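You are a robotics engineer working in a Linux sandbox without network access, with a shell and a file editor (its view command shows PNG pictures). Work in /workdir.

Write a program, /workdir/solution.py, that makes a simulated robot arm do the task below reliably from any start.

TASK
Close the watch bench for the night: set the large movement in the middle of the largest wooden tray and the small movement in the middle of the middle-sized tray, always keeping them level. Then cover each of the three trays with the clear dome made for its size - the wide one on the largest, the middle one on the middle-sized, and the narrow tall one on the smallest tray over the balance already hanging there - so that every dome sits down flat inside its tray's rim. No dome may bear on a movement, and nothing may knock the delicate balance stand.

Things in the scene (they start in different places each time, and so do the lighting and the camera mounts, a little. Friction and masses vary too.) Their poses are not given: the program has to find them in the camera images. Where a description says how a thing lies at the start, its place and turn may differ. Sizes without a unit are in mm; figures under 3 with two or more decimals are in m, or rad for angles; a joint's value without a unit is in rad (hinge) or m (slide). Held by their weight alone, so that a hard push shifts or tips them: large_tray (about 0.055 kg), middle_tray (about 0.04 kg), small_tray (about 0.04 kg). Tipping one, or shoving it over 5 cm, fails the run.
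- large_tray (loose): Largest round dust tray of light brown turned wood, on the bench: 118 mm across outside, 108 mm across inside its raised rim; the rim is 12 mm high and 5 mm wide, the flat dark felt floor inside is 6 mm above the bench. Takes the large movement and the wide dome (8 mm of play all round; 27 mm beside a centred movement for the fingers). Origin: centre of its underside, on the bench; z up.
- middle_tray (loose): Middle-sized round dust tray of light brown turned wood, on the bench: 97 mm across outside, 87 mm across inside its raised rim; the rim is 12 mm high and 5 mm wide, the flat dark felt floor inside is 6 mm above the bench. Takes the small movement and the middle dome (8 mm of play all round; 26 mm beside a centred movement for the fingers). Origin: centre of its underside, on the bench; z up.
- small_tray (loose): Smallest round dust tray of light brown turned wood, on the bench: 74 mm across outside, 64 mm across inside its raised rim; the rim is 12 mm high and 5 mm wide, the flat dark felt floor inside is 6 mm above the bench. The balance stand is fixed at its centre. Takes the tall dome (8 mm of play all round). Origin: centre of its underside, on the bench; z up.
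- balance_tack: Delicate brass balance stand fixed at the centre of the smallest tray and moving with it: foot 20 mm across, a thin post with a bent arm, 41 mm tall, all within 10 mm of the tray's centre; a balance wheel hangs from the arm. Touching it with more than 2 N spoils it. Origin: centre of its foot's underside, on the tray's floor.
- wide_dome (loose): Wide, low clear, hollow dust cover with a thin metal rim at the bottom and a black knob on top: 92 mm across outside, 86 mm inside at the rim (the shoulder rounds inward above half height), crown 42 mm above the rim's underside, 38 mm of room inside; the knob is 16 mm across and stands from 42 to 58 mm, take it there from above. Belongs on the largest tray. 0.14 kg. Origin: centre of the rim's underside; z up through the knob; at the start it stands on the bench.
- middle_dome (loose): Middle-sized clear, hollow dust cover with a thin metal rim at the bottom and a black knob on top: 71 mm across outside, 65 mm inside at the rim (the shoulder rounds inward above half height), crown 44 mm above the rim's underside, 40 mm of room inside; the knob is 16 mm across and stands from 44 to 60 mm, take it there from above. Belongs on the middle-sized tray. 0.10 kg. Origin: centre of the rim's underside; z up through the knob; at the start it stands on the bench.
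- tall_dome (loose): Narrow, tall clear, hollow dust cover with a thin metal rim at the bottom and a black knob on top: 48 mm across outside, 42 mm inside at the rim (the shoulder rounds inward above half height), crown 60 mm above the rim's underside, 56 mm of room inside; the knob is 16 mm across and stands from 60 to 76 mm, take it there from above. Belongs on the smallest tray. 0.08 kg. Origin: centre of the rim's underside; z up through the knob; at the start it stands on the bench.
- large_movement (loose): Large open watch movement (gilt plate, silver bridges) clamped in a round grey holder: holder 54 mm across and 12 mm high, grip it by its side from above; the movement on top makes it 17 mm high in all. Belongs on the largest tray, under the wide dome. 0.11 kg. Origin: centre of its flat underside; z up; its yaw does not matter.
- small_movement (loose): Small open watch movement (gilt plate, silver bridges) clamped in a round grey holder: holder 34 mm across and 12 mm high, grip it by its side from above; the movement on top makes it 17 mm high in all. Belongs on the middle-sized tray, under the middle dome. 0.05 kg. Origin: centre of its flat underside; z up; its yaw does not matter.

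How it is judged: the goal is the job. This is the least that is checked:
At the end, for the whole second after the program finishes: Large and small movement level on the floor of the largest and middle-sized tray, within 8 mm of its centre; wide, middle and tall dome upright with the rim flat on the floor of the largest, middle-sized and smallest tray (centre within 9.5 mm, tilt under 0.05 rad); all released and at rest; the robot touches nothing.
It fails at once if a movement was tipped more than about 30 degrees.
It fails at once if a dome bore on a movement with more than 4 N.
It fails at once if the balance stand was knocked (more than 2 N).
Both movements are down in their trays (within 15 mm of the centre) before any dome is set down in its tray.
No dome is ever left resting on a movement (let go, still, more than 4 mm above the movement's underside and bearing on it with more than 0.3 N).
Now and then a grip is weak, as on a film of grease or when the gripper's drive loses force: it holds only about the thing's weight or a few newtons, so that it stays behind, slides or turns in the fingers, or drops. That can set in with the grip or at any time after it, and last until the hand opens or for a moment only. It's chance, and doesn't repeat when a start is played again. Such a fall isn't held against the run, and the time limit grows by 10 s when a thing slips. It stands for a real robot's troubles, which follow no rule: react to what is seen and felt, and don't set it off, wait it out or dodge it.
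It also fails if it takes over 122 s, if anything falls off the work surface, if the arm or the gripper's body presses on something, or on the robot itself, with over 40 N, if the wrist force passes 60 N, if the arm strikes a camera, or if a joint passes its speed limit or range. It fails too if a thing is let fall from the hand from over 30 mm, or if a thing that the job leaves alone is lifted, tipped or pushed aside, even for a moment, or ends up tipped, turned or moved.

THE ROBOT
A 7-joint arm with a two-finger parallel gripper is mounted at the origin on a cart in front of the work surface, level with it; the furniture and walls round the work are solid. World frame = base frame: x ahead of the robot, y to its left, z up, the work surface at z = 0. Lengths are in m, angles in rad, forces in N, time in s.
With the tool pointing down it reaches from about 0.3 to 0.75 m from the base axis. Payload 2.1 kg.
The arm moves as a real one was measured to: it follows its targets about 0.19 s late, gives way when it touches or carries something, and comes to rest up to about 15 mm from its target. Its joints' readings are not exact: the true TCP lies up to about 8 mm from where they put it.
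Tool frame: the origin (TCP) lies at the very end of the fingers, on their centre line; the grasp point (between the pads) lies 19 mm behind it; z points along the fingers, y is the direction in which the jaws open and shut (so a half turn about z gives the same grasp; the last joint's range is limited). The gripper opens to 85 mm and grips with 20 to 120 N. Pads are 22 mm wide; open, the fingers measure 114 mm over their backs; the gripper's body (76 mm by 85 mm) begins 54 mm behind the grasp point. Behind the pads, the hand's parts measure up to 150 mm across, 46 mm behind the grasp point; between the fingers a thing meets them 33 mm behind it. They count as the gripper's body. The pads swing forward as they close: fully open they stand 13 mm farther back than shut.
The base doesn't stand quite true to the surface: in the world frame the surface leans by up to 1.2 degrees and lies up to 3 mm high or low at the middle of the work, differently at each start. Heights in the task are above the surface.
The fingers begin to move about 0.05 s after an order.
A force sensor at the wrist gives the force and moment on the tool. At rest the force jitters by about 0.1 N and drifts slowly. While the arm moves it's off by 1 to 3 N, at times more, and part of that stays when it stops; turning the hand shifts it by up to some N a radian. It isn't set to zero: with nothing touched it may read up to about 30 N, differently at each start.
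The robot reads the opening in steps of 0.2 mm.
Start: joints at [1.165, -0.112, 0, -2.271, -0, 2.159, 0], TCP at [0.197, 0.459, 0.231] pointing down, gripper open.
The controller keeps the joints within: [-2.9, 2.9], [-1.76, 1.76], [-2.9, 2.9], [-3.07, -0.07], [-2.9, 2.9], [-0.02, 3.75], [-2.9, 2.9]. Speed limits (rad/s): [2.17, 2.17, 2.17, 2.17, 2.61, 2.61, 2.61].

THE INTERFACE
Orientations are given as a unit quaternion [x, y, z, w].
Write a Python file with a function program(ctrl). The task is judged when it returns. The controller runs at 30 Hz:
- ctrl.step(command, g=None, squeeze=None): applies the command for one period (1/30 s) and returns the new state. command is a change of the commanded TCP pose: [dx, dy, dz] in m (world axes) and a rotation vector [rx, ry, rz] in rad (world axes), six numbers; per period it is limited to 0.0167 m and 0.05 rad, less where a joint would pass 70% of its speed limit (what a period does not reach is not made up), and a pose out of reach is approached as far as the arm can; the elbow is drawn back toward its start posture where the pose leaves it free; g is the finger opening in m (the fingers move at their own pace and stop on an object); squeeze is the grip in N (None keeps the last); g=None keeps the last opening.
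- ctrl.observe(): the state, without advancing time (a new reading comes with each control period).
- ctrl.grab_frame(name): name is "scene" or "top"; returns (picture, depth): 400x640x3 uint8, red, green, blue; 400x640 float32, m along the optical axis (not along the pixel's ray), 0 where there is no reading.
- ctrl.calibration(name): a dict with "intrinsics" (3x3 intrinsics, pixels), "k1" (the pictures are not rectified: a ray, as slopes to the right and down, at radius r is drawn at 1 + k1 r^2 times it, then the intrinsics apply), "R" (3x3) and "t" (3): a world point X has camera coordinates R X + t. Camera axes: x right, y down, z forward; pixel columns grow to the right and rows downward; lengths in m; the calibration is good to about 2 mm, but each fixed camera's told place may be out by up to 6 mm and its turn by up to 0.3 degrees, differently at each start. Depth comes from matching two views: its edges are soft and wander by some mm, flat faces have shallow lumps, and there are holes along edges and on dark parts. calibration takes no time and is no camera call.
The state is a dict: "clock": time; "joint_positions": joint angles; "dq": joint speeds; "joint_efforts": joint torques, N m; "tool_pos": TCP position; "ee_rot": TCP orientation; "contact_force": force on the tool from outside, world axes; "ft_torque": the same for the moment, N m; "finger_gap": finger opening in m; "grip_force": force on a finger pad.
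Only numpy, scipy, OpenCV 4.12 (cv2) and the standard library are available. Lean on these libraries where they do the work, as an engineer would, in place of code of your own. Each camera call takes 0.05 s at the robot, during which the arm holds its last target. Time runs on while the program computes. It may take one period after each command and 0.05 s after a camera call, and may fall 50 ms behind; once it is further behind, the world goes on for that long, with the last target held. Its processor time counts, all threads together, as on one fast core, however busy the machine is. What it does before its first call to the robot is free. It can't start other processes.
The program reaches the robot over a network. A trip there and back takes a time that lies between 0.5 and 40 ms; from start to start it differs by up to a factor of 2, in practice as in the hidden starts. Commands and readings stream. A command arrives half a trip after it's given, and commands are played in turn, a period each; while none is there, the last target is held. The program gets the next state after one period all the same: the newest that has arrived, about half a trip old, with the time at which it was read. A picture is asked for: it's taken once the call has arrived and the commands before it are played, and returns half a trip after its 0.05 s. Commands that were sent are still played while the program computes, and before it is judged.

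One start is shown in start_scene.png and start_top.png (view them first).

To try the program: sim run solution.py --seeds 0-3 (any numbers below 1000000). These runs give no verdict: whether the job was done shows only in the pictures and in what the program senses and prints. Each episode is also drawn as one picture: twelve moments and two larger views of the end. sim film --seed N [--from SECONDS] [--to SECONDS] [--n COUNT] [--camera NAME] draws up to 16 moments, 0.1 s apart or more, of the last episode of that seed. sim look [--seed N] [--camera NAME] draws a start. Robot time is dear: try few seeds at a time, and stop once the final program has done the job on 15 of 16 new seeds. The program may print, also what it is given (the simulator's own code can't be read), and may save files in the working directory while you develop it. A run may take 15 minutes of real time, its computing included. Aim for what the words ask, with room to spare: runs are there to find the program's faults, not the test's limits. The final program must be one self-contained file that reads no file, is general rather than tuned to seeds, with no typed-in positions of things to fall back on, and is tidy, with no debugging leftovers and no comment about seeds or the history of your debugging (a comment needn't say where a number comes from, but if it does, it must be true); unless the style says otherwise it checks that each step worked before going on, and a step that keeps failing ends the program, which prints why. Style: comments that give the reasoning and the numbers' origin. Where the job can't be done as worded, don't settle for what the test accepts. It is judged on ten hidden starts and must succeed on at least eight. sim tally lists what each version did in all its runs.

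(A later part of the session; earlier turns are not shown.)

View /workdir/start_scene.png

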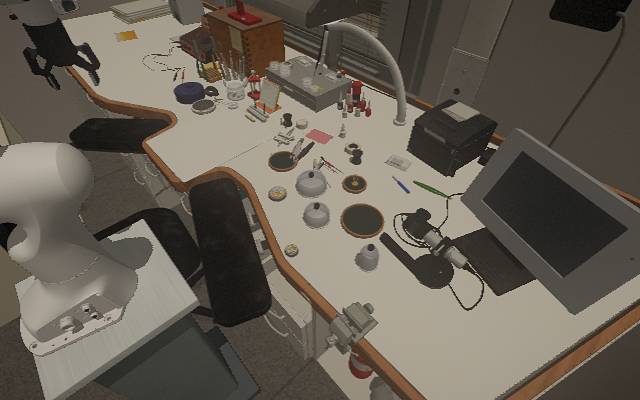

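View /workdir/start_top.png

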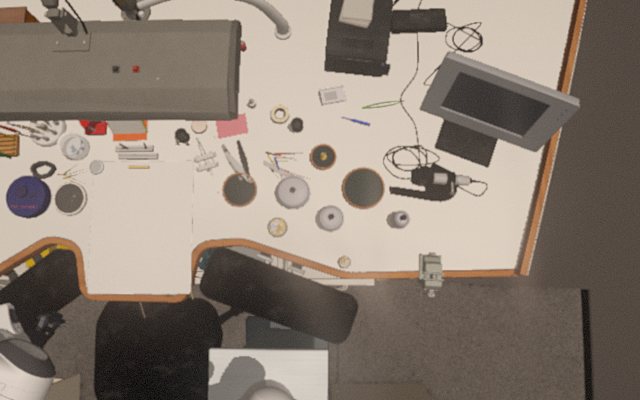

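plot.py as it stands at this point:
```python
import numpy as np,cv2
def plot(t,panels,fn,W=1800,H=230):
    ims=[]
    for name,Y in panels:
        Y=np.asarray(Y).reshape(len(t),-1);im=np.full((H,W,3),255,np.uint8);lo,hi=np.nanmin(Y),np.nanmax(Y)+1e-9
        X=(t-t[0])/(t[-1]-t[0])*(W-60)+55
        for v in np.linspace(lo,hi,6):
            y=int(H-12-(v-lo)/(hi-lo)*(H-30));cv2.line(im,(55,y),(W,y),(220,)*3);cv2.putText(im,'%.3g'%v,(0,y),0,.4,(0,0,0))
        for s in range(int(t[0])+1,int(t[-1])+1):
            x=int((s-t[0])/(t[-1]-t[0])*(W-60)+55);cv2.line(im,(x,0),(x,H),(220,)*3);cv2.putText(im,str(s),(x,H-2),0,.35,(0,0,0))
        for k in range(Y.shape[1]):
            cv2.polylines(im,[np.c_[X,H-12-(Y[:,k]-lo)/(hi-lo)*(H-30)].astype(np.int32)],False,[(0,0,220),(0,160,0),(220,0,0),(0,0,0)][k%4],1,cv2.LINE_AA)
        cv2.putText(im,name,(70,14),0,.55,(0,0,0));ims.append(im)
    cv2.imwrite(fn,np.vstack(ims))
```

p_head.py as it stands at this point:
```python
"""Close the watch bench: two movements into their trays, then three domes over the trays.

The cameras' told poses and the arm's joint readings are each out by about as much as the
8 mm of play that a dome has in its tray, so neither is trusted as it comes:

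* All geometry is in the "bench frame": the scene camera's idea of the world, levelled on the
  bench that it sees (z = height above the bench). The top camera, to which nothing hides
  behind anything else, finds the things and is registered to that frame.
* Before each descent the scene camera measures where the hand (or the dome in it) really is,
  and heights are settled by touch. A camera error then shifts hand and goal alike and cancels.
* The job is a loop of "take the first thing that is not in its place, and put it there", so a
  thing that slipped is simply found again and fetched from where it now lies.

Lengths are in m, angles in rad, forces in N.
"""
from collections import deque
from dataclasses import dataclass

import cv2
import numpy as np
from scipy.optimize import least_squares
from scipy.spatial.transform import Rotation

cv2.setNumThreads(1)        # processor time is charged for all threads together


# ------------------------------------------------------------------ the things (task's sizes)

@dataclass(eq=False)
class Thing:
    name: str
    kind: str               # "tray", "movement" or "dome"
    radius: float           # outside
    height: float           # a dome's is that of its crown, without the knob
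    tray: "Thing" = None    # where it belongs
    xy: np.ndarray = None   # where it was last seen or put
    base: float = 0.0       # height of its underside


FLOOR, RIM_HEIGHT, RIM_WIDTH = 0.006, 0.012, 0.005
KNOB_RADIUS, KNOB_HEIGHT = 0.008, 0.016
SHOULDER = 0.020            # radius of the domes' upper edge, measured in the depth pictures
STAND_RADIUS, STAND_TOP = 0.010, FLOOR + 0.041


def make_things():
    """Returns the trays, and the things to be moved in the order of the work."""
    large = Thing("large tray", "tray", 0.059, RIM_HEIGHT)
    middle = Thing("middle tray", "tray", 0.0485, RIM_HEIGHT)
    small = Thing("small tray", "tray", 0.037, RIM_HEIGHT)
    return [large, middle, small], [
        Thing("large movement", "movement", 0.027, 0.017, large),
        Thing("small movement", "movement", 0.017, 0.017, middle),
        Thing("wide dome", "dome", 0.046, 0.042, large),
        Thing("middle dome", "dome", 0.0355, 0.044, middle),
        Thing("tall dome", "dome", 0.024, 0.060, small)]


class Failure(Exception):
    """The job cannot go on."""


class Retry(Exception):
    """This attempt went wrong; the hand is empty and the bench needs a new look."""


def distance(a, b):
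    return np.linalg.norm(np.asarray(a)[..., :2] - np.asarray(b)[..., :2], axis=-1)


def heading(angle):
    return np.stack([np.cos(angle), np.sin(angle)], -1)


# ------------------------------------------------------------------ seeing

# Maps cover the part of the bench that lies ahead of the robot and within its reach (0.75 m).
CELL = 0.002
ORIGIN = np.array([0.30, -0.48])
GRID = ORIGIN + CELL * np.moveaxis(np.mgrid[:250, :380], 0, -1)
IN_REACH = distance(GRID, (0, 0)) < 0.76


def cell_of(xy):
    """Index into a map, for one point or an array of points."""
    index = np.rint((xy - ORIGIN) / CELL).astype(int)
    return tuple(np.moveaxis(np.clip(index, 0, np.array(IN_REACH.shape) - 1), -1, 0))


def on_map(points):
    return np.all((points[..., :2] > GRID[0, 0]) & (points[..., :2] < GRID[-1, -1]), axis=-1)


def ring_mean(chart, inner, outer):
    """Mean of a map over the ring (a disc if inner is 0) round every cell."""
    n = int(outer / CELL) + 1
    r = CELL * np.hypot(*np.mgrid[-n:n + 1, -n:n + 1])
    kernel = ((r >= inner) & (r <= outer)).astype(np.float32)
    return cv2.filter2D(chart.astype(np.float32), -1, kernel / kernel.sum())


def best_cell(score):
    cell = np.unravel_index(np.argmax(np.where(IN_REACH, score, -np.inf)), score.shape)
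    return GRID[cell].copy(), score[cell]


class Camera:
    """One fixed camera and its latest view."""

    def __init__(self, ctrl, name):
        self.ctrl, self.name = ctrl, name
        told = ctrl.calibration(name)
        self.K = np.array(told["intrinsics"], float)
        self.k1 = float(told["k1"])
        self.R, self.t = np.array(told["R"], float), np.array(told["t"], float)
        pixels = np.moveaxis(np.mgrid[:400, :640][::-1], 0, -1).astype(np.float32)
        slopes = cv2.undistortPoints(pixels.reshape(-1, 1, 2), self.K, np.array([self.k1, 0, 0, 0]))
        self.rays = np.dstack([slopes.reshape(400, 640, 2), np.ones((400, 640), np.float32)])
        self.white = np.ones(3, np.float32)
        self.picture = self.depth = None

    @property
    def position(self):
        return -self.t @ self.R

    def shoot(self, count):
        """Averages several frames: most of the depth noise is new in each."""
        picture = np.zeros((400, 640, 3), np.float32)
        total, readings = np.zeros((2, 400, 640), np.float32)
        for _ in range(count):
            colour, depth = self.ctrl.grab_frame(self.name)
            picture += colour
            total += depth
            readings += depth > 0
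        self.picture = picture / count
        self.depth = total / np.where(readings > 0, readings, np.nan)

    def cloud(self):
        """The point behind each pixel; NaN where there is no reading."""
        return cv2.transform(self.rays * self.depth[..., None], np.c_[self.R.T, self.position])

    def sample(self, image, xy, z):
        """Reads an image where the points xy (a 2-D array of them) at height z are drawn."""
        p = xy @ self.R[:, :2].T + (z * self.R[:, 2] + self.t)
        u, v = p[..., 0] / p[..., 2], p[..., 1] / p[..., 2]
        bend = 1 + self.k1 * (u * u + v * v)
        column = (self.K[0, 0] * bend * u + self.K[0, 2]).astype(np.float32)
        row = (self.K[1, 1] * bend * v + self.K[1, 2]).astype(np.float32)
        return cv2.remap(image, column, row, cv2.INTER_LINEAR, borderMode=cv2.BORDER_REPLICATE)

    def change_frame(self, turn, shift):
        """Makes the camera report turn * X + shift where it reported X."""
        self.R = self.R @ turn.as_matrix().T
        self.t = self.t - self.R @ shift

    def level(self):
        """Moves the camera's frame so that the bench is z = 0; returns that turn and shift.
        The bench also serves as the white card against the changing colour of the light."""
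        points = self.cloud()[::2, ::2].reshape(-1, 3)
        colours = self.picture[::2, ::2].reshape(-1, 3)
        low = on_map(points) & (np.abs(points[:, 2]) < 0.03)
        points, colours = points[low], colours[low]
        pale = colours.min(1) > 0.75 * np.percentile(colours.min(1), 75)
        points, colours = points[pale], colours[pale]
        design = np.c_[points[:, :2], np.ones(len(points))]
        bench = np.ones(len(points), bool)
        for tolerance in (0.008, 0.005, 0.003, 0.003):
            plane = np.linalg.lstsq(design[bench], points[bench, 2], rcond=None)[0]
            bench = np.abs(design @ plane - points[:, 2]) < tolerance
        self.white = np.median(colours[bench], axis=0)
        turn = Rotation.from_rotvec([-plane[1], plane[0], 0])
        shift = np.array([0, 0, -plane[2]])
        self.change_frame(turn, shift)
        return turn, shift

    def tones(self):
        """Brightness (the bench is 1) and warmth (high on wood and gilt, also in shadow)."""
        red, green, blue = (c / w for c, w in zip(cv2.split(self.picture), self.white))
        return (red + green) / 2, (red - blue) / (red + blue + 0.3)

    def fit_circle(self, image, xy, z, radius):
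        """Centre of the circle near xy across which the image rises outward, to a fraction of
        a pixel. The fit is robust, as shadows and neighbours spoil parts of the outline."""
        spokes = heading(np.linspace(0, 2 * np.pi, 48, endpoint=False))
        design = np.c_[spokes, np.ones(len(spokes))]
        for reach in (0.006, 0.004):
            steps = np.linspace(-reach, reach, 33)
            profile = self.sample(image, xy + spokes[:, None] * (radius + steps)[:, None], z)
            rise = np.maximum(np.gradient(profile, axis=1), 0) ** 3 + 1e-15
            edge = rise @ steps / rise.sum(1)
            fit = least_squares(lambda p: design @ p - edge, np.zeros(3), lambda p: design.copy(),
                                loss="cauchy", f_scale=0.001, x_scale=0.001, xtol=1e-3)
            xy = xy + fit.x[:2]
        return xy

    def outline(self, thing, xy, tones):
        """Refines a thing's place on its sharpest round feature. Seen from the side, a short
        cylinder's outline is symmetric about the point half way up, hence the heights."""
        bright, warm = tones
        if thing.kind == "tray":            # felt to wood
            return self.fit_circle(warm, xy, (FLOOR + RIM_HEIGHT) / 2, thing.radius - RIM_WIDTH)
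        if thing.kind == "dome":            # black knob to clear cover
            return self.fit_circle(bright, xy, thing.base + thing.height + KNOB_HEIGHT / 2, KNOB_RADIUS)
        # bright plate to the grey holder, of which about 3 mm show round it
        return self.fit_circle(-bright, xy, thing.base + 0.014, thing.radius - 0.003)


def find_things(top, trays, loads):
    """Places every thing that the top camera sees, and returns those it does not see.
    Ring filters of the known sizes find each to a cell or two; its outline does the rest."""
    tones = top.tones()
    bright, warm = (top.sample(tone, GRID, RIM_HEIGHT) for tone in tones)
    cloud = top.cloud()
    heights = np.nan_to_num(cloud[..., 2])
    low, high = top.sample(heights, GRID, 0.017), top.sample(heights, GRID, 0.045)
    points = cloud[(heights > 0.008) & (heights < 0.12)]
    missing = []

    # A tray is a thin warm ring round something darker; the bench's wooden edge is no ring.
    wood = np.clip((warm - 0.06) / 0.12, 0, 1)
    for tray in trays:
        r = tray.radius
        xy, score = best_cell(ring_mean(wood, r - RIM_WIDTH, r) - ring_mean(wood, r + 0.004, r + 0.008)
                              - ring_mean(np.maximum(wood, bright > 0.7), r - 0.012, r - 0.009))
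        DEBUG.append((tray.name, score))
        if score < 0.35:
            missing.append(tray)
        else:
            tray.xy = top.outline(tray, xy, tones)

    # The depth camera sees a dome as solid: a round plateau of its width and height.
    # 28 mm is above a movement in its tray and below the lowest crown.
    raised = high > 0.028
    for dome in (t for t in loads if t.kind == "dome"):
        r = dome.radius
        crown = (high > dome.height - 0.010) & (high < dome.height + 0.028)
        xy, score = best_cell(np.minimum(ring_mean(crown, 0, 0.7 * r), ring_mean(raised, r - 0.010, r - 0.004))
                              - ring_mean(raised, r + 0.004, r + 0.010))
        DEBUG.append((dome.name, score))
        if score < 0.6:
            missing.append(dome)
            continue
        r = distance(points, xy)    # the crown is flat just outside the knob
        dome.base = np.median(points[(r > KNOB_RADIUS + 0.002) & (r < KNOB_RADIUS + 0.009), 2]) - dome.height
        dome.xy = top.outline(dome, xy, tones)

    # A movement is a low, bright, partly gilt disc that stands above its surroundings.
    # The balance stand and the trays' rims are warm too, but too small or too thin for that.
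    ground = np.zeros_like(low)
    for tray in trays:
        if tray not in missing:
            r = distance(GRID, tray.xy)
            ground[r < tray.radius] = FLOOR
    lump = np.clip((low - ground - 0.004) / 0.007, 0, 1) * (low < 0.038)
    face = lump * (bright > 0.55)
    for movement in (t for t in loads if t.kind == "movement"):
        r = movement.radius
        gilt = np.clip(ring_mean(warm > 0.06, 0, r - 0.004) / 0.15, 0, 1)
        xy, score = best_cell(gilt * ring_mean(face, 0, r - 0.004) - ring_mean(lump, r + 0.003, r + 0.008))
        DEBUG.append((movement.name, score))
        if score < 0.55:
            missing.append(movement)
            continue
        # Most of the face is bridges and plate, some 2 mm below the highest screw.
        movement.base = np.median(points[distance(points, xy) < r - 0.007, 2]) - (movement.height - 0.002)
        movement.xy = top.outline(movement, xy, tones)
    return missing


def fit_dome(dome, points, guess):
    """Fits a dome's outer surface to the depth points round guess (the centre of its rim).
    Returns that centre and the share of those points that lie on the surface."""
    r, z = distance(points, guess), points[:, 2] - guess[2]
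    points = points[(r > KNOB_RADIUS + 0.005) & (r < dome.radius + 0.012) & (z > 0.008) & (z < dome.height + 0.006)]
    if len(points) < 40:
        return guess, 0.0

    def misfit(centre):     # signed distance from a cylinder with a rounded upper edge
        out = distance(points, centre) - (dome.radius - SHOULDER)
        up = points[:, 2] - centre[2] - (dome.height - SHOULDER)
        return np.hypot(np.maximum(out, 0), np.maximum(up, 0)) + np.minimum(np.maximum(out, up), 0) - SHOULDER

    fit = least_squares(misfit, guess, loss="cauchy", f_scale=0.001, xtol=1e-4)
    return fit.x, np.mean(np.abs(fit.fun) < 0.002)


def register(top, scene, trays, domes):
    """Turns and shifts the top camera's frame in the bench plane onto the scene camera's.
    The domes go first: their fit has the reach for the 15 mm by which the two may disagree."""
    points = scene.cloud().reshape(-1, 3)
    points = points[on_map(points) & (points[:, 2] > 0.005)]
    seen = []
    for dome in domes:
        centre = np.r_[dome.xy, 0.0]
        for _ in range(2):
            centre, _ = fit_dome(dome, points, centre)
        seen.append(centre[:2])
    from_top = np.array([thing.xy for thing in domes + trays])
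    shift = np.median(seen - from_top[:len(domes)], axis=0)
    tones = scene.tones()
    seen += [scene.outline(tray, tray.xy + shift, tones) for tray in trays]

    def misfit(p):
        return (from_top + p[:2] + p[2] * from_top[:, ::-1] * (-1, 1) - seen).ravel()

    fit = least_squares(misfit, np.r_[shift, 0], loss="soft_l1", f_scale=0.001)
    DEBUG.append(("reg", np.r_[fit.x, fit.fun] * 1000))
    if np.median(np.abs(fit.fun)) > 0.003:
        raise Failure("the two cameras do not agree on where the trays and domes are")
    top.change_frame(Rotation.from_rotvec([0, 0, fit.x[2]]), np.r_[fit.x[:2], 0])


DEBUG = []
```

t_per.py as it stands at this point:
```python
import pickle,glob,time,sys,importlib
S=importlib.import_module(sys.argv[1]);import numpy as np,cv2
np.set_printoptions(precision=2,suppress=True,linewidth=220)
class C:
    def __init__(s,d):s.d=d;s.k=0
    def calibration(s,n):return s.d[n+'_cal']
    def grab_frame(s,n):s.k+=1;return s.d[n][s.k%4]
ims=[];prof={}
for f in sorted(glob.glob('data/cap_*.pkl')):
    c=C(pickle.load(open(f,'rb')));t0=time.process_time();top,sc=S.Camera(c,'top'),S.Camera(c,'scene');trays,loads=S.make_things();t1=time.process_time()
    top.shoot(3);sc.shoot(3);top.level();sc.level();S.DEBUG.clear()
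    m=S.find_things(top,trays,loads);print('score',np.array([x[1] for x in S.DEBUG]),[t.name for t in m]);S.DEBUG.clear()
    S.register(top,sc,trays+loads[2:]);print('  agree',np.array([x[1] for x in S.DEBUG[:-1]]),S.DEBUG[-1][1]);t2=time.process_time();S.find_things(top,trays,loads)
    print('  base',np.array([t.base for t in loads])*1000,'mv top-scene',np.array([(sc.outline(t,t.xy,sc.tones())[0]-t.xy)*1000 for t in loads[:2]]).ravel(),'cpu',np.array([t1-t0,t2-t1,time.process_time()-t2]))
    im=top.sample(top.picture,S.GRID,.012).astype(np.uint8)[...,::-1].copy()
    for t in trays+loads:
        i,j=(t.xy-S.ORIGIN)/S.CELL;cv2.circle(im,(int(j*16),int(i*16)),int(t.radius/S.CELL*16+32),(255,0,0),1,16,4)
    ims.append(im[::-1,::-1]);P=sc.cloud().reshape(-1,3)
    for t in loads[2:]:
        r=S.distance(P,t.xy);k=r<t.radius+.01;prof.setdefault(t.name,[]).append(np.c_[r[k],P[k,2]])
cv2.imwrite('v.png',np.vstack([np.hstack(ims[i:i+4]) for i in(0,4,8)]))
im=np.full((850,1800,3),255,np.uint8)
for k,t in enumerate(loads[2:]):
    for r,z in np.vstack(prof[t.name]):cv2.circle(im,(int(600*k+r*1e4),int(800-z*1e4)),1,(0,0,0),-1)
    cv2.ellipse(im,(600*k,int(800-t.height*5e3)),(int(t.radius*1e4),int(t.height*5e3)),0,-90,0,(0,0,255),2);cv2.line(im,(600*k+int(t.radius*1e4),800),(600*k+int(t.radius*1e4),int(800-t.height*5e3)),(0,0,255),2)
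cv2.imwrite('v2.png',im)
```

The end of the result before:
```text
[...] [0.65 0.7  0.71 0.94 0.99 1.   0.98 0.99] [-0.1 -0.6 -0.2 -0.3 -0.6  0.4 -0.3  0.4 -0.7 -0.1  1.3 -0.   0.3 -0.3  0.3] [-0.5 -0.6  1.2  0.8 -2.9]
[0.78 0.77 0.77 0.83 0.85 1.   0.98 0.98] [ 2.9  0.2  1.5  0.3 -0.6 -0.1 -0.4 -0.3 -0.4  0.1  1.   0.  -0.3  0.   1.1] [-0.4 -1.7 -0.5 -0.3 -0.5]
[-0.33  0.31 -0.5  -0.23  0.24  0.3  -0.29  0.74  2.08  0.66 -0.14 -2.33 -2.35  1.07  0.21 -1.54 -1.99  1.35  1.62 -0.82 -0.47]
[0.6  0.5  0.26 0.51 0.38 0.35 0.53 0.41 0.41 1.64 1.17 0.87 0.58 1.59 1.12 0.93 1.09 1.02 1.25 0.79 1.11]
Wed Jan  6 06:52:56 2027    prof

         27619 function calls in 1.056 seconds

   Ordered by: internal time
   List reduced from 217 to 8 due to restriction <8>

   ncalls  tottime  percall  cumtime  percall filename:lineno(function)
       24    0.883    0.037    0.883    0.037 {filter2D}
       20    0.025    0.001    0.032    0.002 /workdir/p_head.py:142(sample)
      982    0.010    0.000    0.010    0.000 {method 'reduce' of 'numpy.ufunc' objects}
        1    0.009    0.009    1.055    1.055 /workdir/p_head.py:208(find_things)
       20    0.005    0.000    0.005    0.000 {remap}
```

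```bash
cd /workdir; python3 - <<'E'
s=open('p_head.py').read()
s=s.replace("from scipy.optimize import least_squares\n","from scipy.optimize import least_squares\nfrom scipy.signal import fftconvolve\n")
s=s.replace("cv2.filter2D(chart.astype(np.float32), -1, kernel / kernel.sum())",'fftconvolve(chart.astype(np.float32), kernel / kernel.sum(), mode="same")')
s=s.replace("    face = lump * (bright > 0.55)\n","").replace("ring_mean(face, 0","ring_mean(lump, 0").replace("a low, bright, partly","a low, partly")
s=s.replace("""        r = movement.radius
        gilt""","""        if any(covers(dome, movement) for dome in loads):
            continue        # hidden from the depth camera; it stays where it was last seen
        r = movement.radius
        gilt""")
s=s.replace("def find_things","""def covers(dome, movement):
    return (dome.kind == "dome" and dome.xy is not None and movement.xy is not None
            and distance(dome.xy, movement.xy) < dome.radius + movement.radius / 2)


def find_things""")
s=s.replace("\n\nDEBUG = []\n","")
s+='''

# ------------------------------------------------------------------ the arm

PERIOD = 1 / 30
LAG = 0.22                  # the stated 0.19 s, and about a period for the network
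SQUEEZE = 40                # some thirty times the heaviest thing's weight
CREEP = 0.012               # m/s at which to meet a surface


def pointing_down(yaw):
    return Rotation.from_euler("xz", [np.pi, yaw])


def pads_back(gap):
    """How far the fingertips stand behind the TCP. They swing on an arc; this one has the
    stated 13 mm at the full 85 mm."""
    return 0.0575 - np.sqrt(0.0575 ** 2 - (gap / 2 - 0.0055) ** 2)


class Dropped(Exception):
    """The fingers no longer stand at the width of the thing they held."""


class Arm:
    """Leads the TCP, pointing down, along a reference (x, y, z, yaw).

    Positions are the joints' readings, turned and shifted like the bench frame. Joint friction
    leaves the arm 5 to 10 mm off its target, so a PI loop works on the difference between the
    reading and where the reference was LAG ago. Its gains were tuned on a model of the arm
    fitted to logged moves."""

    KP, KI = 0.8, 3.5

    def __init__(self, ctrl, turn, shift):
        self.ctrl, self.turn, self.shift = ctrl, turn, shift
        self.read(ctrl.observe())
        pad_axis = self.rot.apply([1, 0, 0])
        self.ref = np.r_[self.pos, np.arctan2(pad_axis[1], pad_axis[0])]
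        self.history = deque([np.r_[self.clock, self.ref]], maxlen=12)
        self.sent_pos, self.sent_rot = self.pos, self.rot
        self.integral = np.zeros(6)
        self.stroke = self.lean = 0.0       # +1 in a stroke up, -1 down; lean follows it smoothly
        self.opening = self.gap
        self.held_gap = None                # set while a thing is held

    def read(self, state):
        self.clock = state["clock"]
        self.pos = self.turn.apply(state["tool_pos"]) + self.shift
        self.rot = self.turn * Rotation.from_quat(state["ee_rot"])
        self.push = state["contact_force"][2]
        self.gap = state["finger_gap"]
        self.grip_force = state["grip_force"]

    def tick(self, feedback=True):
        """One control period."""
        self.history.append(np.r_[self.clock, self.ref])
        past = np.array(self.history)
        due = np.array([np.interp(self.clock - LAG, past[:, 0], column) for column in past.T[1:]])
        error = np.r_[due[:3] - self.pos, (pointing_down(due[3]) * self.rot.inv()).as_rotvec()]
        # Along a fast move the error is mostly mistimed lag, so there the loop is faded out.
        vx, vy, vz, spin = np.ptp(past[:, 1:], axis=0) / (self.history.maxlen * PERIOD)
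        v = np.hypot(vx, vy)
        haste = np.array([v / 0.05, v / 0.05, (vz + v / 3) / 0.04, v / 0.2, v / 0.2, spin / 0.1])
        error *= feedback / (1 + haste ** 2)
        self.integral += self.KI * PERIOD * error
        # Wrist friction swings the tip outward going up and inward going down, by about 5 mm
        # and 0.015 rad in logged strokes; lean against that as the stroke begins.
        self.lean += np.clip(self.stroke - self.lean, -0.4, 0.4)
        out_x, out_y = self.ref[:2] / np.hypot(*self.ref[:2])
        lean = self.lean * np.array([-0.005 * out_x, -0.005 * out_y, 0.002, -0.015 * out_y, 0.015 * out_x, 0])
        trim = self.integral + self.KP * error + lean

        # Steps stay inside the controller's limits, since it would not make up what it cuts off.
        move = self.ref[:3] + trim[:3] - self.sent_pos
        twist = (Rotation.from_rotvec(trim[3:]) * pointing_down(self.ref[3]) * self.sent_rot.inv()).as_rotvec()
        move *= 0.016 / max(0.016, np.linalg.norm(move))
        twist *= 0.045 / max(0.045, np.linalg.norm(twist))
        self.sent_pos = self.sent_pos + move
        self.sent_rot = Rotation.from_rotvec(twist) * self.sent_rot
        command = self.turn.inv().apply([move, twist]).ravel()
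        self.read(self.ctrl.step(command, self.opening, SQUEEZE))
        # The plate of a movement is some 6 mm narrower than its holder: that too counts as lost.
        if self.held_gap is not None and abs(self.gap - self.held_gap) > 0.004:
            self.held_gap = None
            raise Dropped

    def wait(self, seconds, feedback=True):
        for _ in range(round(seconds / PERIOD)):
            self.tick(feedback)

    def follow(self, path, speed, acceleration):
        """Runs along a row of references, starting and stopping softly (a half cosine)."""
        steps = np.diff(path, axis=0)
        # 0.3 m count for a radian: at most about 1 rad/s, well below the last joint's limit.
        run = np.r_[0, np.cumsum(np.maximum(np.linalg.norm(steps[:, :3], axis=1), 0.3 * np.abs(steps[:, 3])))]
        seconds = max(np.pi / 2 * run[-1] / speed, np.pi * np.sqrt(run[-1] / 2 / acceleration))
        for phase in np.linspace(0, np.pi, int(seconds / PERIOD) + 2)[1:]:
            along = run[-1] * (1 - np.cos(phase)) / 2
            self.ref = np.array([np.interp(along, run, column) for column in path.T])
            self.tick()

    def rise(self, z):
        if z > self.ref[2]:
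            self.stroke = 1.0
            self.follow(np.array([self.ref, np.r_[self.ref[:2], z, self.ref[3]]]), 0.12, 0.35)

    def settle(self, tolerance, seconds):
        """Waits, for at most that long, until the arm is still and near its reference."""
        for _ in range(round(seconds / PERIOD)):
            before = self.pos
            self.tick()
            if np.linalg.norm(self.pos - self.ref[:3]) < tolerance and np.linalg.norm(self.pos - before) < 0.0003:
                return

    def descend(self, xy, slow_z, end_z):
        """Goes down over xy, at CREEP from slow_z on, until it touches (True) or is at end_z.

        The force reading drifts and has no zero, so a touch is a rise over the readings of a
        moment ago. It must last, which the 1 to 3 N of noise from moving does not."""
        self.stroke = -1.0
        pushes = deque([self.push] * 15, maxlen=15)
        speed, deadline = 0.0, self.clock + 8
        while self.pos[2] > end_z + 0.0007 and self.clock < deadline:
            aside = xy - self.ref[:2]
            self.ref[:2] += aside * 0.001 / max(0.001, np.linalg.norm(aside))
            braking = np.sqrt(CREEP ** 2 + 2 * 0.2 * max(self.ref[2] - slow_z, 0))
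            # It slows down while it is off the line, so that it never comes in from the side.
            allowed = np.interp(distance(self.pos, xy), [0.003, 0.006], [0.09, 0.002])
            speed = min(speed + 0.3 * PERIOD, braking, allowed)
            self.ref[2] = max(self.ref[2] - speed * PERIOD, end_z - 0.001)
            self.tick()
            unloaded = np.median(list(pushes)[:10])
            pushes.append(self.push)
            if self.push - unloaded > 2.5 + 30 * (speed - CREEP) and self.is_pressing(unloaded):
                self.stay()
                return True
        self.stay()
        return False

    def is_pressing(self, unloaded):
        """Holds the target, which is still some 3 mm ahead of the arm, to see if a push lasts."""
        pushes = []
        for _ in range(5):
            self.tick(feedback=False)
            pushes.append(self.push)
        return np.median(pushes) - unloaded > 1.5

    def stay(self):
        """Makes the place where the arm is its reference."""
        self.ref[:3] = self.pos
        self.history.clear()

    def move_fingers(self, opening):
        self.opening = opening
        gaps = deque(maxlen=4)
        for step in range(45):
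            self.tick(feedback=False)
            gaps.append(self.gap)
            if step > 6 and np.ptp(gaps) < 0.0005:
                return


# ------------------------------------------------------------------ keeping clear

class Bench:
    """A height map of what stands on and hangs over the bench, and the ways round it."""

    def __init__(self, top, trays, loads):
        self.trays, self.loads = trays, loads
        top.depth = cv2.medianBlur(np.nan_to_num(top.depth), 3)
        points = top.cloud()[top.depth > 0]
        points = points[on_map(points)]
        heights = np.full(IN_REACH.shape, -1.0, np.float32)
        np.maximum.at(heights, cell_of(points[:, :2]), points[:, 2])
        heights = cv2.dilate(heights, np.ones((2, 2)))      # a pixel is a little wider than a cell
        # What is over 0.3 m high (the lamp) overhangs: the hand passes under it, the wrist not.
        self.from_overhang = CELL * cv2.distanceTransform((heights < 0.3).astype(np.uint8), cv2.DIST_L2, 5)
        self.over_edge = cv2.medianBlur(heights, 5) < -0.012
        self.clutter = np.where((heights > 0.007) & (self.from_overhang > 0.012), heights, 0)
        for thing in trays + loads:     # these move, and are drawn in afresh each time
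            self.clutter[distance(GRID, thing.xy) < thing.radius + 0.008] = 0

    def heights(self, without=None):
        chart = self.clutter.copy()
        discs = [(self.trays[-1].xy, 0, STAND_RADIUS, STAND_TOP)]
        for tray in self.trays:
            discs += [(tray.xy, 0, tray.radius, FLOOR), (tray.xy, tray.radius - RIM_WIDTH, tray.radius, RIM_HEIGHT)]
        for thing in self.loads:
            if thing is not without:
                discs.append((thing.xy, 0, thing.radius, thing.base + thing.height))
                if thing.kind == "dome":
                    discs.append((thing.xy, 0, KNOB_RADIUS, thing.base + thing.height + KNOB_HEIGHT))
        for xy, inner, outer, z in discs:
            (i0, i1), (j0, j1) = cell_of(xy + np.array([[-outer], [outer]]))
            window = np.s_[i0:i1 + 1, j0:j1 + 1]
            r = distance(GRID[window], xy)
            chart[window] = np.maximum(chart[window], z * ((r >= inner) & (r <= outer)))
        return chart

    def best_yaw(self, thing, xy, tip_z, gap, preferred):
        """The yaw nearest the preferred one that leaves the hand 12 mm of room (or else the
        most) when it stands at xy, opened to gap, with its fingertips at tip_z."""
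        chart = self.heights(without=thing)
        near = (distance(GRID, xy) < 0.14) & (chart > tip_z + 0.003)
        offsets, above_tips = GRID[near] - xy, chart[near] - tip_z
        yaws = preferred + np.radians(np.arange(-90, 91, 7.5))
        yaws = yaws[np.abs(yaws - np.arctan2(xy[1], xy[0])) < 2.5]     # the last joint ends at 2.9
        along = np.abs(heading(yaws) @ offsets.T)
        across = np.abs(heading(yaws + np.pi / 2) @ offsets.T)
        # The hand as boxes, from the stated sizes and depth pictures of it: height above the
        # tips, half width, and the span from the axis in the jaws' direction.
        boxes = [(0.000, 0.011, gap / 2 - 0.009, gap / 2 + 0.0145),     # fingers
                 (0.036, 0.020, -1, gap / 2 + 0.033),                   # their links
                 (0.052, 0.020, -1, 0.075),                             # knuckles
                 (0.060, 0.038, -1, 0.043)]                             # body
        room = np.full(len(yaws), 0.012)
        for bottom, half_width, inner, outer in boxes:
            outside = np.maximum(along - half_width, np.maximum(inner - across, across - outer))
            room = np.minimum(room, outside[:, above_tips > bottom - 0.005].min(1, initial=1))
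        return yaws[np.argmax(room - 0.003 * np.abs(yaws - preferred))]

    def route(self, start, goal, radius, hang, load=None):
        """A curve from start to goal and the TCP height at which to travel it, for a hand or
        load of that radius that reaches hang below the TCP. A load may fall at any moment, so
        it goes low, over the bench, and round the balance and the movements where it can."""
        chart = cv2.dilate(self.heights(without=load), np.ones((3, 3)))[::3, ::3]

        def widened(reach):
            size = 2 * int(reach / (3 * CELL) + 1) + 1
            return cv2.dilate(chart, cv2.getStructuringElement(cv2.MORPH_ELLIPSE, (size, size)))

        # 22 mm of headroom: a thing can slide 12 mm down the pads and still hang there, and the
        # arm sags some 5 mm on the way. The links, 36 mm up, reach out 75 mm at any yaw.
        needed = np.maximum(widened(radius + 0.012) + hang + 0.022, widened(0.085) - 0.036 + 0.015)

        # Candidates are parabolas, bowed to either side by different amounts.
        chord = goal - start
        side = chord[::-1] * (-1, 1) / max(np.linalg.norm(chord), 0.05)
        bends = np.array([start + a * chord + b * side for a in (0.15, 0.5, 0.85) for b in np.linspace(-0.3, 0.3, 31)])
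        u = np.linspace(0, 1, 60)[:, None]
        curves = (1 - u) ** 2 * start + 2 * u * (1 - u) * bends[:, None] + u ** 2 * goal
        i, j = cell_of(curves)
        cruise = needed[i // 3, j // 3].max(1)
        length = distance(curves[:, 1:], curves[:, :-1]).sum(1)
        # The wrist, about 50 mm in radius, is level with the lamp.
        overhang = self.from_overhang[i, j]
        too_close = np.maximum(min(0.09, overhang[0, 0], overhang[0, -1]) - overhang.min(1), 0)
        reach = distance(curves, (0, 0))
        cost = length + 2 * cruise + 30 * too_close + ((reach < 0.36) | (reach > 0.76)).any(1)
        if load is not None:
            risk = 4.0 * self.over_edge[i, j]
            for thing in [self.trays[-1]] + [t for t in self.loads if t.kind == "movement" and t is not load]:
                risk += 2 * (distance(curves, thing.xy) < thing.radius + radius)
            cost += 2 * cruise + length * risk.mean(1)
        best = np.argmin(cost)
        return curves[best], cruise[best]


# ------------------------------------------------------------------ the job

# Where the arm waits for a look: toward its start, outside the top camera's view of the work.
PARK = np.array([0.40, 0.24])
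# The gripper's base, as measured in depth pictures: a cylinder from 130 to 175 mm behind the
# TCP. The middle of it is used, as the height is known only to about 10 mm at first.
BASE_RADIUS, BASE_SPAN = 0.0375, (-0.165, -0.140)
ATTEMPTS = 4


def in_place(thing):
    """Within 5 mm of the centre for a movement (8 are allowed) and 6.5 for a dome: with 8 mm of
    play such a dome cannot be on the rim, and with 15.5 mm inside it is clear of the movement."""
    allowed = 0.005 if thing.kind == "movement" else 0.0065
    return distance(thing.xy, thing.tray.xy) < allowed and abs(thing.base - FLOOR) < 0.005


class Job:
    def __init__(self, ctrl):
        self.ctrl = ctrl
        self.trays, self.loads = make_things()
        self.top, self.scene = Camera(ctrl, "top"), Camera(ctrl, "scene")
        self.top.shoot(3)
        self.scene.shoot(3)
        self.top.level()
        self.arm = Arm(ctrl, *self.scene.level())
        self.locate_all()
        register(self.top, self.scene, self.trays, [t for t in self.loads if t.kind == "dome"])
        self.locate_all()
        self.bench = Bench(self.top, self.trays, self.loads)
        self.offset = np.zeros(3)       # true TCP minus its reading
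        self.touches = []               # that difference in height, at each touch of the bench
        self.grip = np.zeros(3)         # centre of the held thing's underside, in the tool frame

    # ---- looking

    def locate_all(self):
        for more_frames in (5, 5, 0):
            missing = find_things(self.top, self.trays, self.loads)
            if not missing:
                return
            if more_frames:
                self.top.shoot(more_frames)
        raise Failure("cannot see, standing upright and in reach, the " + ", ".join(t.name for t in missing))

    def survey(self):
        """Takes the arm out of the picture and finds everything anew."""
        self.travel(PARK, self.arm.ref[3], 0.06, lowest=0.11)
        self.top.shoot(3)
        self.locate_all()

    def view_of_hand(self):
        """The scene camera's points round the still hand, and the arm's reading at that time."""
        before = self.arm.pos
        self.scene.shoot(2)
        self.arm.read(self.ctrl.observe())
        reading = (before + self.arm.pos) / 2
        points = self.scene.cloud().reshape(-1, 3)
        return points[np.all(np.abs(points[:, :2] - reading[:2]) < 0.09, axis=1)], reading

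    def measure_offset(self, points, reading):
        """Finds the gripper's axis among the points; returns whether it was seen well."""
        local = self.arm.rot.inv().apply(points - reading - self.offset)
        local = local[(local[:, 2] > BASE_SPAN[0]) & (local[:, 2] < BASE_SPAN[1])
                      & (distance(local, (0, 0)) < BASE_RADIUS + 0.02)]
        if len(local) < 60:
            return False
        fit = least_squares(lambda axis: distance(local, axis) - BASE_RADIUS, np.zeros(2),
                            loss="cauchy", f_scale=0.001, xtol=1e-4)
        DEBUG.append(("hand", np.r_[len(local), np.mean(np.abs(fit.fun) < 0.002), fit.x * 1000]))
        if np.mean(np.abs(fit.fun) < 0.002) < 0.5:
            return False
        self.offset[:2] += self.arm.rot.apply(np.r_[fit.x, 0])[:2]
        return True

    def facing(self, xy):
        """The yaw at which the scene camera looks through between the fingers."""
        dx, dy = xy - self.scene.position[:2]
        return np.arctan2(dy, dx)

    # ---- moving

    def travel(self, xy, yaw, radius, load=None, lowest=0.0):
        """Up, then across at a safe height until the TCP is above xy."""
        arm = self.arm
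        hang = self.grip[2] if load else 0.0
        curve, cruise = self.bench.route(arm.ref[:2] + self.offset[:2], xy, radius, hang, load)
        # Until the bench has been touched the hand's height may be out by 8 + 6 mm.
        z = max(cruise, lowest) - self.offset[2] + (0 if self.touches else 0.014)
        arm.rise(z)
        for _ in range(15):     # the arm lags: it must be nearly up before it sets off
            if arm.pos[2] > z - 0.008:
                break
            arm.tick()
        arm.stroke = 0.0
        path = np.c_[curve - self.offset[:2], np.linspace(arm.ref[2:], (z, yaw), len(curve))]
        arm.follow(path, *((0.28, 0.7) if load else (0.36, 1.0)))
        arm.settle(0.005, 0.8)

    def pick(self, thing):
        arm = self.arm
        is_dome = thing.kind == "dome"
        width = 2 * (KNOB_RADIUS if is_dome else thing.radius)
        opening = width + (0.024 if is_dome else 0.018)
        support = thing.base + thing.height if is_dome else max(thing.base, 0.0)
        yaw = self.bench.best_yaw(thing, thing.xy, support, opening, self.facing(thing.xy))
        arm.opening = opening
        self.travel(thing.xy, yaw, opening / 2 + 0.02)
        if not any(self.measure_offset(*self.view_of_hand()) for _ in range(2)):
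            raise Retry("the scene camera did not see the hand")

        xy = thing.xy - self.offset[:2]
        swing = pads_back(opening) - pads_back(width)       # the tips come down this much in closing
        level = support - pads_back(opening) - self.offset[2]   # reading when the open tips are on the support
        if is_dome:
            # The tips end 3.5 mm above the crown, which leaves 12 mm of knob between the pads.
            z = level + swing + 0.0035
            if arm.descend(xy, z + 0.005, z):
                if arm.pos[2] > z + 0.005:
                    raise Retry("the fingers met something above the crown")
                arm.rise(arm.pos[2] + swing + 0.002)
                arm.settle(0.001, 0.8)
            hang = arm.pos[2] + self.offset[2] - thing.base
        else:
            # A 12 mm holder leaves no room for a guessed height: feel for what it stands on.
            doubt = 0.007 if self.touches else 0.016
            if not arm.descend(xy, level + doubt, level - doubt - 0.008):
                raise Retry("the fingers did not find the bench")
            if arm.pos[2] > level + doubt:
                raise Retry("the fingers met something beside it")
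            touch = arm.pos[2]
            if all(distance(thing.xy, tray.xy) > tray.radius + thing.radius for tray in self.trays):
                self.touches.append(-pads_back(opening) - touch)
                self.offset[2] = np.median(self.touches)
            arm.rise(touch + swing + 0.0015)
            arm.settle(0.001, 0.8)
            hang = arm.pos[2] - touch - pads_back(opening)

        arm.move_fingers(0.0)
        DEBUG.append(("grip", np.r_[arm.gap * 1000, arm.grip_force, hang * 1000, self.offset * 1000, (arm.pos[:2] - xy) * 1000]))
        if abs(arm.gap - width) > 0.003:
            gap = arm.gap
            arm.move_fingers(opening)
            raise Retry(f"the fingers closed to {1000 * gap:.0f} mm, not {1000 * width:.0f}")
        arm.held_gap = arm.gap
        # The jaws centre the thing between them; along the pads it stays where it stood.
        self.grip = np.array([(xy - arm.pos[:2]) @ heading(arm.ref[3]), 0.0, hang])

    def see_held_dome(self, dome):
        """Measures the dome's place in the hand. Returns how far to the side of the expected
        place it hangs, or infinity if no upright dome is there."""
        points, reading = self.view_of_hand()
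        self.measure_offset(points, reading)
        expected = reading + self.offset + self.arm.rot.apply(self.grip)
        centre = expected
        for _ in range(2):
            centre, share = fit_dome(dome, points, centre)
        DEBUG.append(("dome", np.r_[share, (centre - expected) * 1000, (centre - np.r_[dome.tray.xy, FLOOR]) * 1000]))
        if share < 0.5:
            return np.inf
        self.grip = self.arm.rot.inv().apply(centre - reading - self.offset)
        return distance(centre, expected)

    def set_down(self, xy, z, doubt):
        """Lowers the held thing's centre onto xy at height z; returns whether it touched."""
        goal = np.r_[xy, z] - pointing_down(self.arm.ref[3]).apply(self.grip) - self.offset
        return self.arm.descend(goal[:2], goal[2] + doubt, goal[2] - 0.010)

    def let_go(self, thing, z):
        """Opens by 6 mm a side (more would reach the tray's rim) and notes where the thing is."""
        arm = self.arm
        thing.xy, thing.base = (arm.pos + self.offset + arm.rot.apply(self.grip))[:2], z
        opening = arm.held_gap + (0.024 if thing.kind == "dome" else 0.012)
        arm.held_gap = None
        arm.move_fingers(opening)
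        if arm.gap < opening - 0.004:
            raise Failure(f"the fingers do not open to release the {thing.name}")

    def put_back(self, thing, reason):
        """Returns a badly held thing to where it came from, where it can be gripped afresh."""
        self.travel(thing.xy, self.arm.ref[3], thing.radius + 0.01, thing)
        if not self.set_down(thing.xy, thing.base, 0.020):
            raise Dropped
        self.let_go(thing, thing.base)
        raise Retry(reason)

    def place(self, thing):
        arm, tray = self.arm, thing.tray
        is_dome = thing.kind == "dome"
        yaw = self.bench.best_yaw(thing, tray.xy, FLOOR + max(self.grip[2], 0.004), arm.gap + 0.012,
                                  self.facing(tray.xy))
        self.travel(tray.xy, yaw, thing.radius + (0 if is_dome else 0.015), thing)
        if is_dome:
            # The stand leaves 11 mm all round, so the dome is not lowered over it unseen.
            if self.see_held_dome(thing) > 0.005:
                self.put_back(thing, "it did not hang straight in the fingers")
        else:
            self.measure_offset(*self.view_of_hand())
        # A dome's height in the hand has just been seen; a movement may have slid 10 mm.
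        if not self.set_down(tray.xy, FLOOR, 0.008 if is_dome else 0.011):
            raise Dropped
        DEBUG.append(("down", (arm.pos + self.offset + arm.rot.apply(self.grip) - np.r_[tray.xy, FLOOR]) * 1000))
        if is_dome:
            seen = np.isfinite(self.see_held_dome(thing))
            centre = arm.pos + self.offset + arm.rot.apply(self.grip)
            if seen and distance(centre, tray.xy) > 0.0065:
                self.put_back(thing, "it came down too near the tray's rim")
        self.let_go(thing, FLOOR)

    def fetch(self, thing):
        """One attempt at a thing; returns whether it went as planned."""
        try:
            self.pick(thing)
            self.place(thing)
            return True
        except Retry as trouble:
            print(f"{self.arm.clock:.0f} s, {thing.name}: {trouble}")
        except Dropped:
            print(f"{self.arm.clock:.0f} s, {thing.name}: it slipped from the fingers")
            self.arm.held_gap = None
            self.arm.opening = 2 * (KNOB_RADIUS if thing.kind == "dome" else thing.radius) + 0.012
            self.arm.wait(0.4)
        # Where the thing now stands is not known, so the hand leaves above everything.
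        self.arm.rise(0.12)
        return False

    def run(self):
        attempts = dict.fromkeys(self.loads, 0)
        while True:
            # The domes wait until a fresh look has shown both movements in their trays.
            waiting = [t for t in self.loads if not in_place(t)]
            DEBUG.append(("survey", np.array([[*(t.xy - t.tray.xy), t.base] for t in self.loads]).ravel() * 1000))
            if not waiting:
                return
            batch = [t for t in waiting if t.kind == waiting[0].kind]
            for thing in batch:
                attempts[thing] += 1
                if attempts[thing] > ATTEMPTS:
                    raise Failure(f"the {thing.name} is not in its tray after {ATTEMPTS} attempts")
                if not self.fetch(thing):
                    break
            self.survey()


def program(ctrl):
    try:
        Job(ctrl).run()
        print("Done: the last look shows both movements and all three domes in their trays.")
    except Failure as reason:
        print(f"Stopped: {reason}.")


DEBUG = []
'''
open('work.py','w').write(s)
E
cat > wrap.txt <<'E'


_program = program
class _Dbg(list):
    def append(s, x): list.append(s, (_rec.c.observe()['clock'], x))
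class _Rec:
    def __init__(s, c): s.c=c; s.log=[]; s.fr=[]; s.cal={}; s.arm=None
    def calibration(s, n): s.cal[n]=s.c.calibration(n); return s.cal[n]
    def observe(s): return s.c.observe()
    def grab_frame(s, n):
        f=s.c.grab_frame(n); s.fr.append((n, s.c.observe()['clock'], f)); return f
    def step(s, cmd, g=None, sq=None):
        o=s.c.step(cmd, g, sq); a=s.arm
        s.log.append(np.r_[o['clock'], a.ref, a.pos, o['contact_force'], o['finger_gap'], o['grip_force'], a.integral, o['ft_torque'], (a.rot*pointing_down(a.ref[3]).inv()).as_rotvec()]); return o
_init=Arm.__init__
def _ni(s,*a): _init(s,*a); _rec.arm=s
Arm.__init__=_ni
def program(ctrl):
    global _rec, DEBUG
    import pickle, traceback
    _rec=_Rec(ctrl); DEBUG=_Dbg(); np.set_printoptions(precision=1, suppress=True, linewidth=200)
    try: _program(_rec)
    except Exception: traceback.print_exc()
    tag='%08d'%(abs(_rec.cal['top']['t'][0])*1e8); print('tag',tag,'end',ctrl.observe()['clock'])
    sc=[]
    for t,(k,v) in DEBUG:
        if np.ndim(v)==0: sc.append('%.2f'%v); continue
        if sc: print('   scores',' '.join(sc)); sc=[]
        print('%5.1f'%t,k,v)
    fr=[(n,t,f[0][20:330,130:480].copy(),(f[1][20:330,130:480]*1e4).astype(np.uint16)) for n,t,f in _rec.fr[:100]]
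    pickle.dump(dict(log=np.array(_rec.log),fr=fr,cal=_rec.cal),open('/workdir/data/run_%s.pkl'%tag,'wb'))
E
cat > pl.py <<'E'
import pickle,sys,numpy as np
from plot import plot
L=pickle.load(open('data/run_%s.pkl'%sys.argv[1],'rb'))['log']
if len(sys.argv)>2:L=L[(L[:,0]>float(sys.argv[2]))&(L[:,0]<float(sys.argv[3]))]
t=L[:,0];due=np.array([np.interp(t-.25,t,L[:,k]) for k in(1,2,3)]).T
plot(t,[('xy',L[:,1:3]),('z',np.clip(np.c_[L[:,3],L[:,7]],-1,.16)),('err',np.clip((L[:,5:8]-due)*1000,-8,8)),('tilt',np.clip(L[:,22:24],-.03,.03)),('Fz',L[:,10]-L[0,10]),('gap, gripF',np.c_[L[:,11]*1000,L[:,12]])],'p0.png')
E
cat > t3.py <<'E'
exec(open('t_per.py').read().split('ims=[]')[0])
ims=[]
for f in sorted(glob.glob('data/cap_*.pkl')):
    c=C(pickle.load(open(f,'rb')));c.observe=lambda:c.d['s'];t0=time.process_time();j=S.Job(c);t1=time.process_time();B=j.bench
    im=cv2.applyColorMap(np.clip(B.heights()*2500,0,255).astype(np.uint8),cv2.COLORMAP_TURBO);im[B.from_overhang==0]=255;im[B.over_edge]//=2;o=[]
    for t in j.loads:
        d=t.kind=='dome';g=.04 if d else 2*t.radius+.018
        y=B.best_yaw(t,t.xy,t.height*d,g,j.facing(t.xy));y2=B.best_yaw(t,t.tray.xy,.01+t.height*d,g-.006,j.facing(t.tray.xy))
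        cv,z=B.route(t.xy,t.tray.xy,t.radius+.015*(not d),(t.height+.003)*d,t);o+=[z-(t.height+.003)*d,y-j.facing(t.xy),y2-j.facing(t.tray.xy)]
        px=lambda p:((p-S.ORIGIN)/S.CELL)[...,::-1].astype(np.int32)
        cv2.polylines(im,[px(cv)],False,(255,255,255));cv2.polylines(im,[px(t.xy+np.outer([-1,1],S.heading(y+np.pi/2))*(g/2+.0145))],False,(0,0,255));t.xy=t.tray.xy;t.base=.006
    print(np.array(o),round(t1-t0,2),round(time.process_time()-t1,2));ims.append(im[::-1,::-1])
cv2.imwrite('v.png',np.vstack([np.hstack(ims[i:i+4]) for i in(0,4,8)]))
E
OMP_NUM_THREADS=1 python3 t3.py work
```

View /workdir/v.png

```text
[0.03 0.   0.   0.06 0.52 0.   0.05 0.   0.   0.05 0.   0.   0.07 0.   0.  ] 1.46 0.21
[0.06 0.   0.   0.03 0.39 0.   0.05 0.   0.   0.05 0.   0.   0.07 0.   0.  ] 1.65 0.12
[0.08 0.79 0.   0.03 0.   0.   0.05 0.   0.   0.05 0.   0.   0.07 0.   0.  ] 0.76 0.12
[ 0.04  0.    0.    0.05 -1.05  0.    0.1   0.    0.    0.05  0.    0.    0.07  0.    0.  ] 0.69 0.1
[0.04 0.   0.   0.04 0.   0.   0.05 0.   0.   0.05 0.   0.   0.07 0.   0.  ] 0.98 0.19
[ 0.04  0.    0.    0.08 -1.05  0.    0.05  0.    0.    0.05  0.    0.    0.07  0.    0.  ] 1.15 0.16
[0.03 0.   0.   0.08 0.   0.   0.05 0.   0.   0.05 0.   0.   0.07 0.   0.  ] 0.82 0.13
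[0.04 0.   0.   0.03 0.   0.   0.07 0.   0.   0.05 0.   0.   0.07 0.   0.  ] 0.8 0.14
[0.07 0.   0.   0.05 0.13 0.   0.05 0.   0.   0.05 0.   0.   0.07 0.   0.  ] 1.0 0.13
[0.07 0.   0.   0.04 0.   0.   0.08 0.   0.   0.05 0.   0.   0.07 0.   0.  ] 0.83 0.12
[ 0.04 -0.26  0.    0.03  0.    0.    0.05  0.    0.    0.05  0.    0.    0.07  0.    0.  ] 1.16 0.19
[ 0.06  0.    0.    0.07 -0.92  0.    0.07  0.    0.    0.05  0.    0.    0.07  0.    0.  ] 1.11 0.13
```

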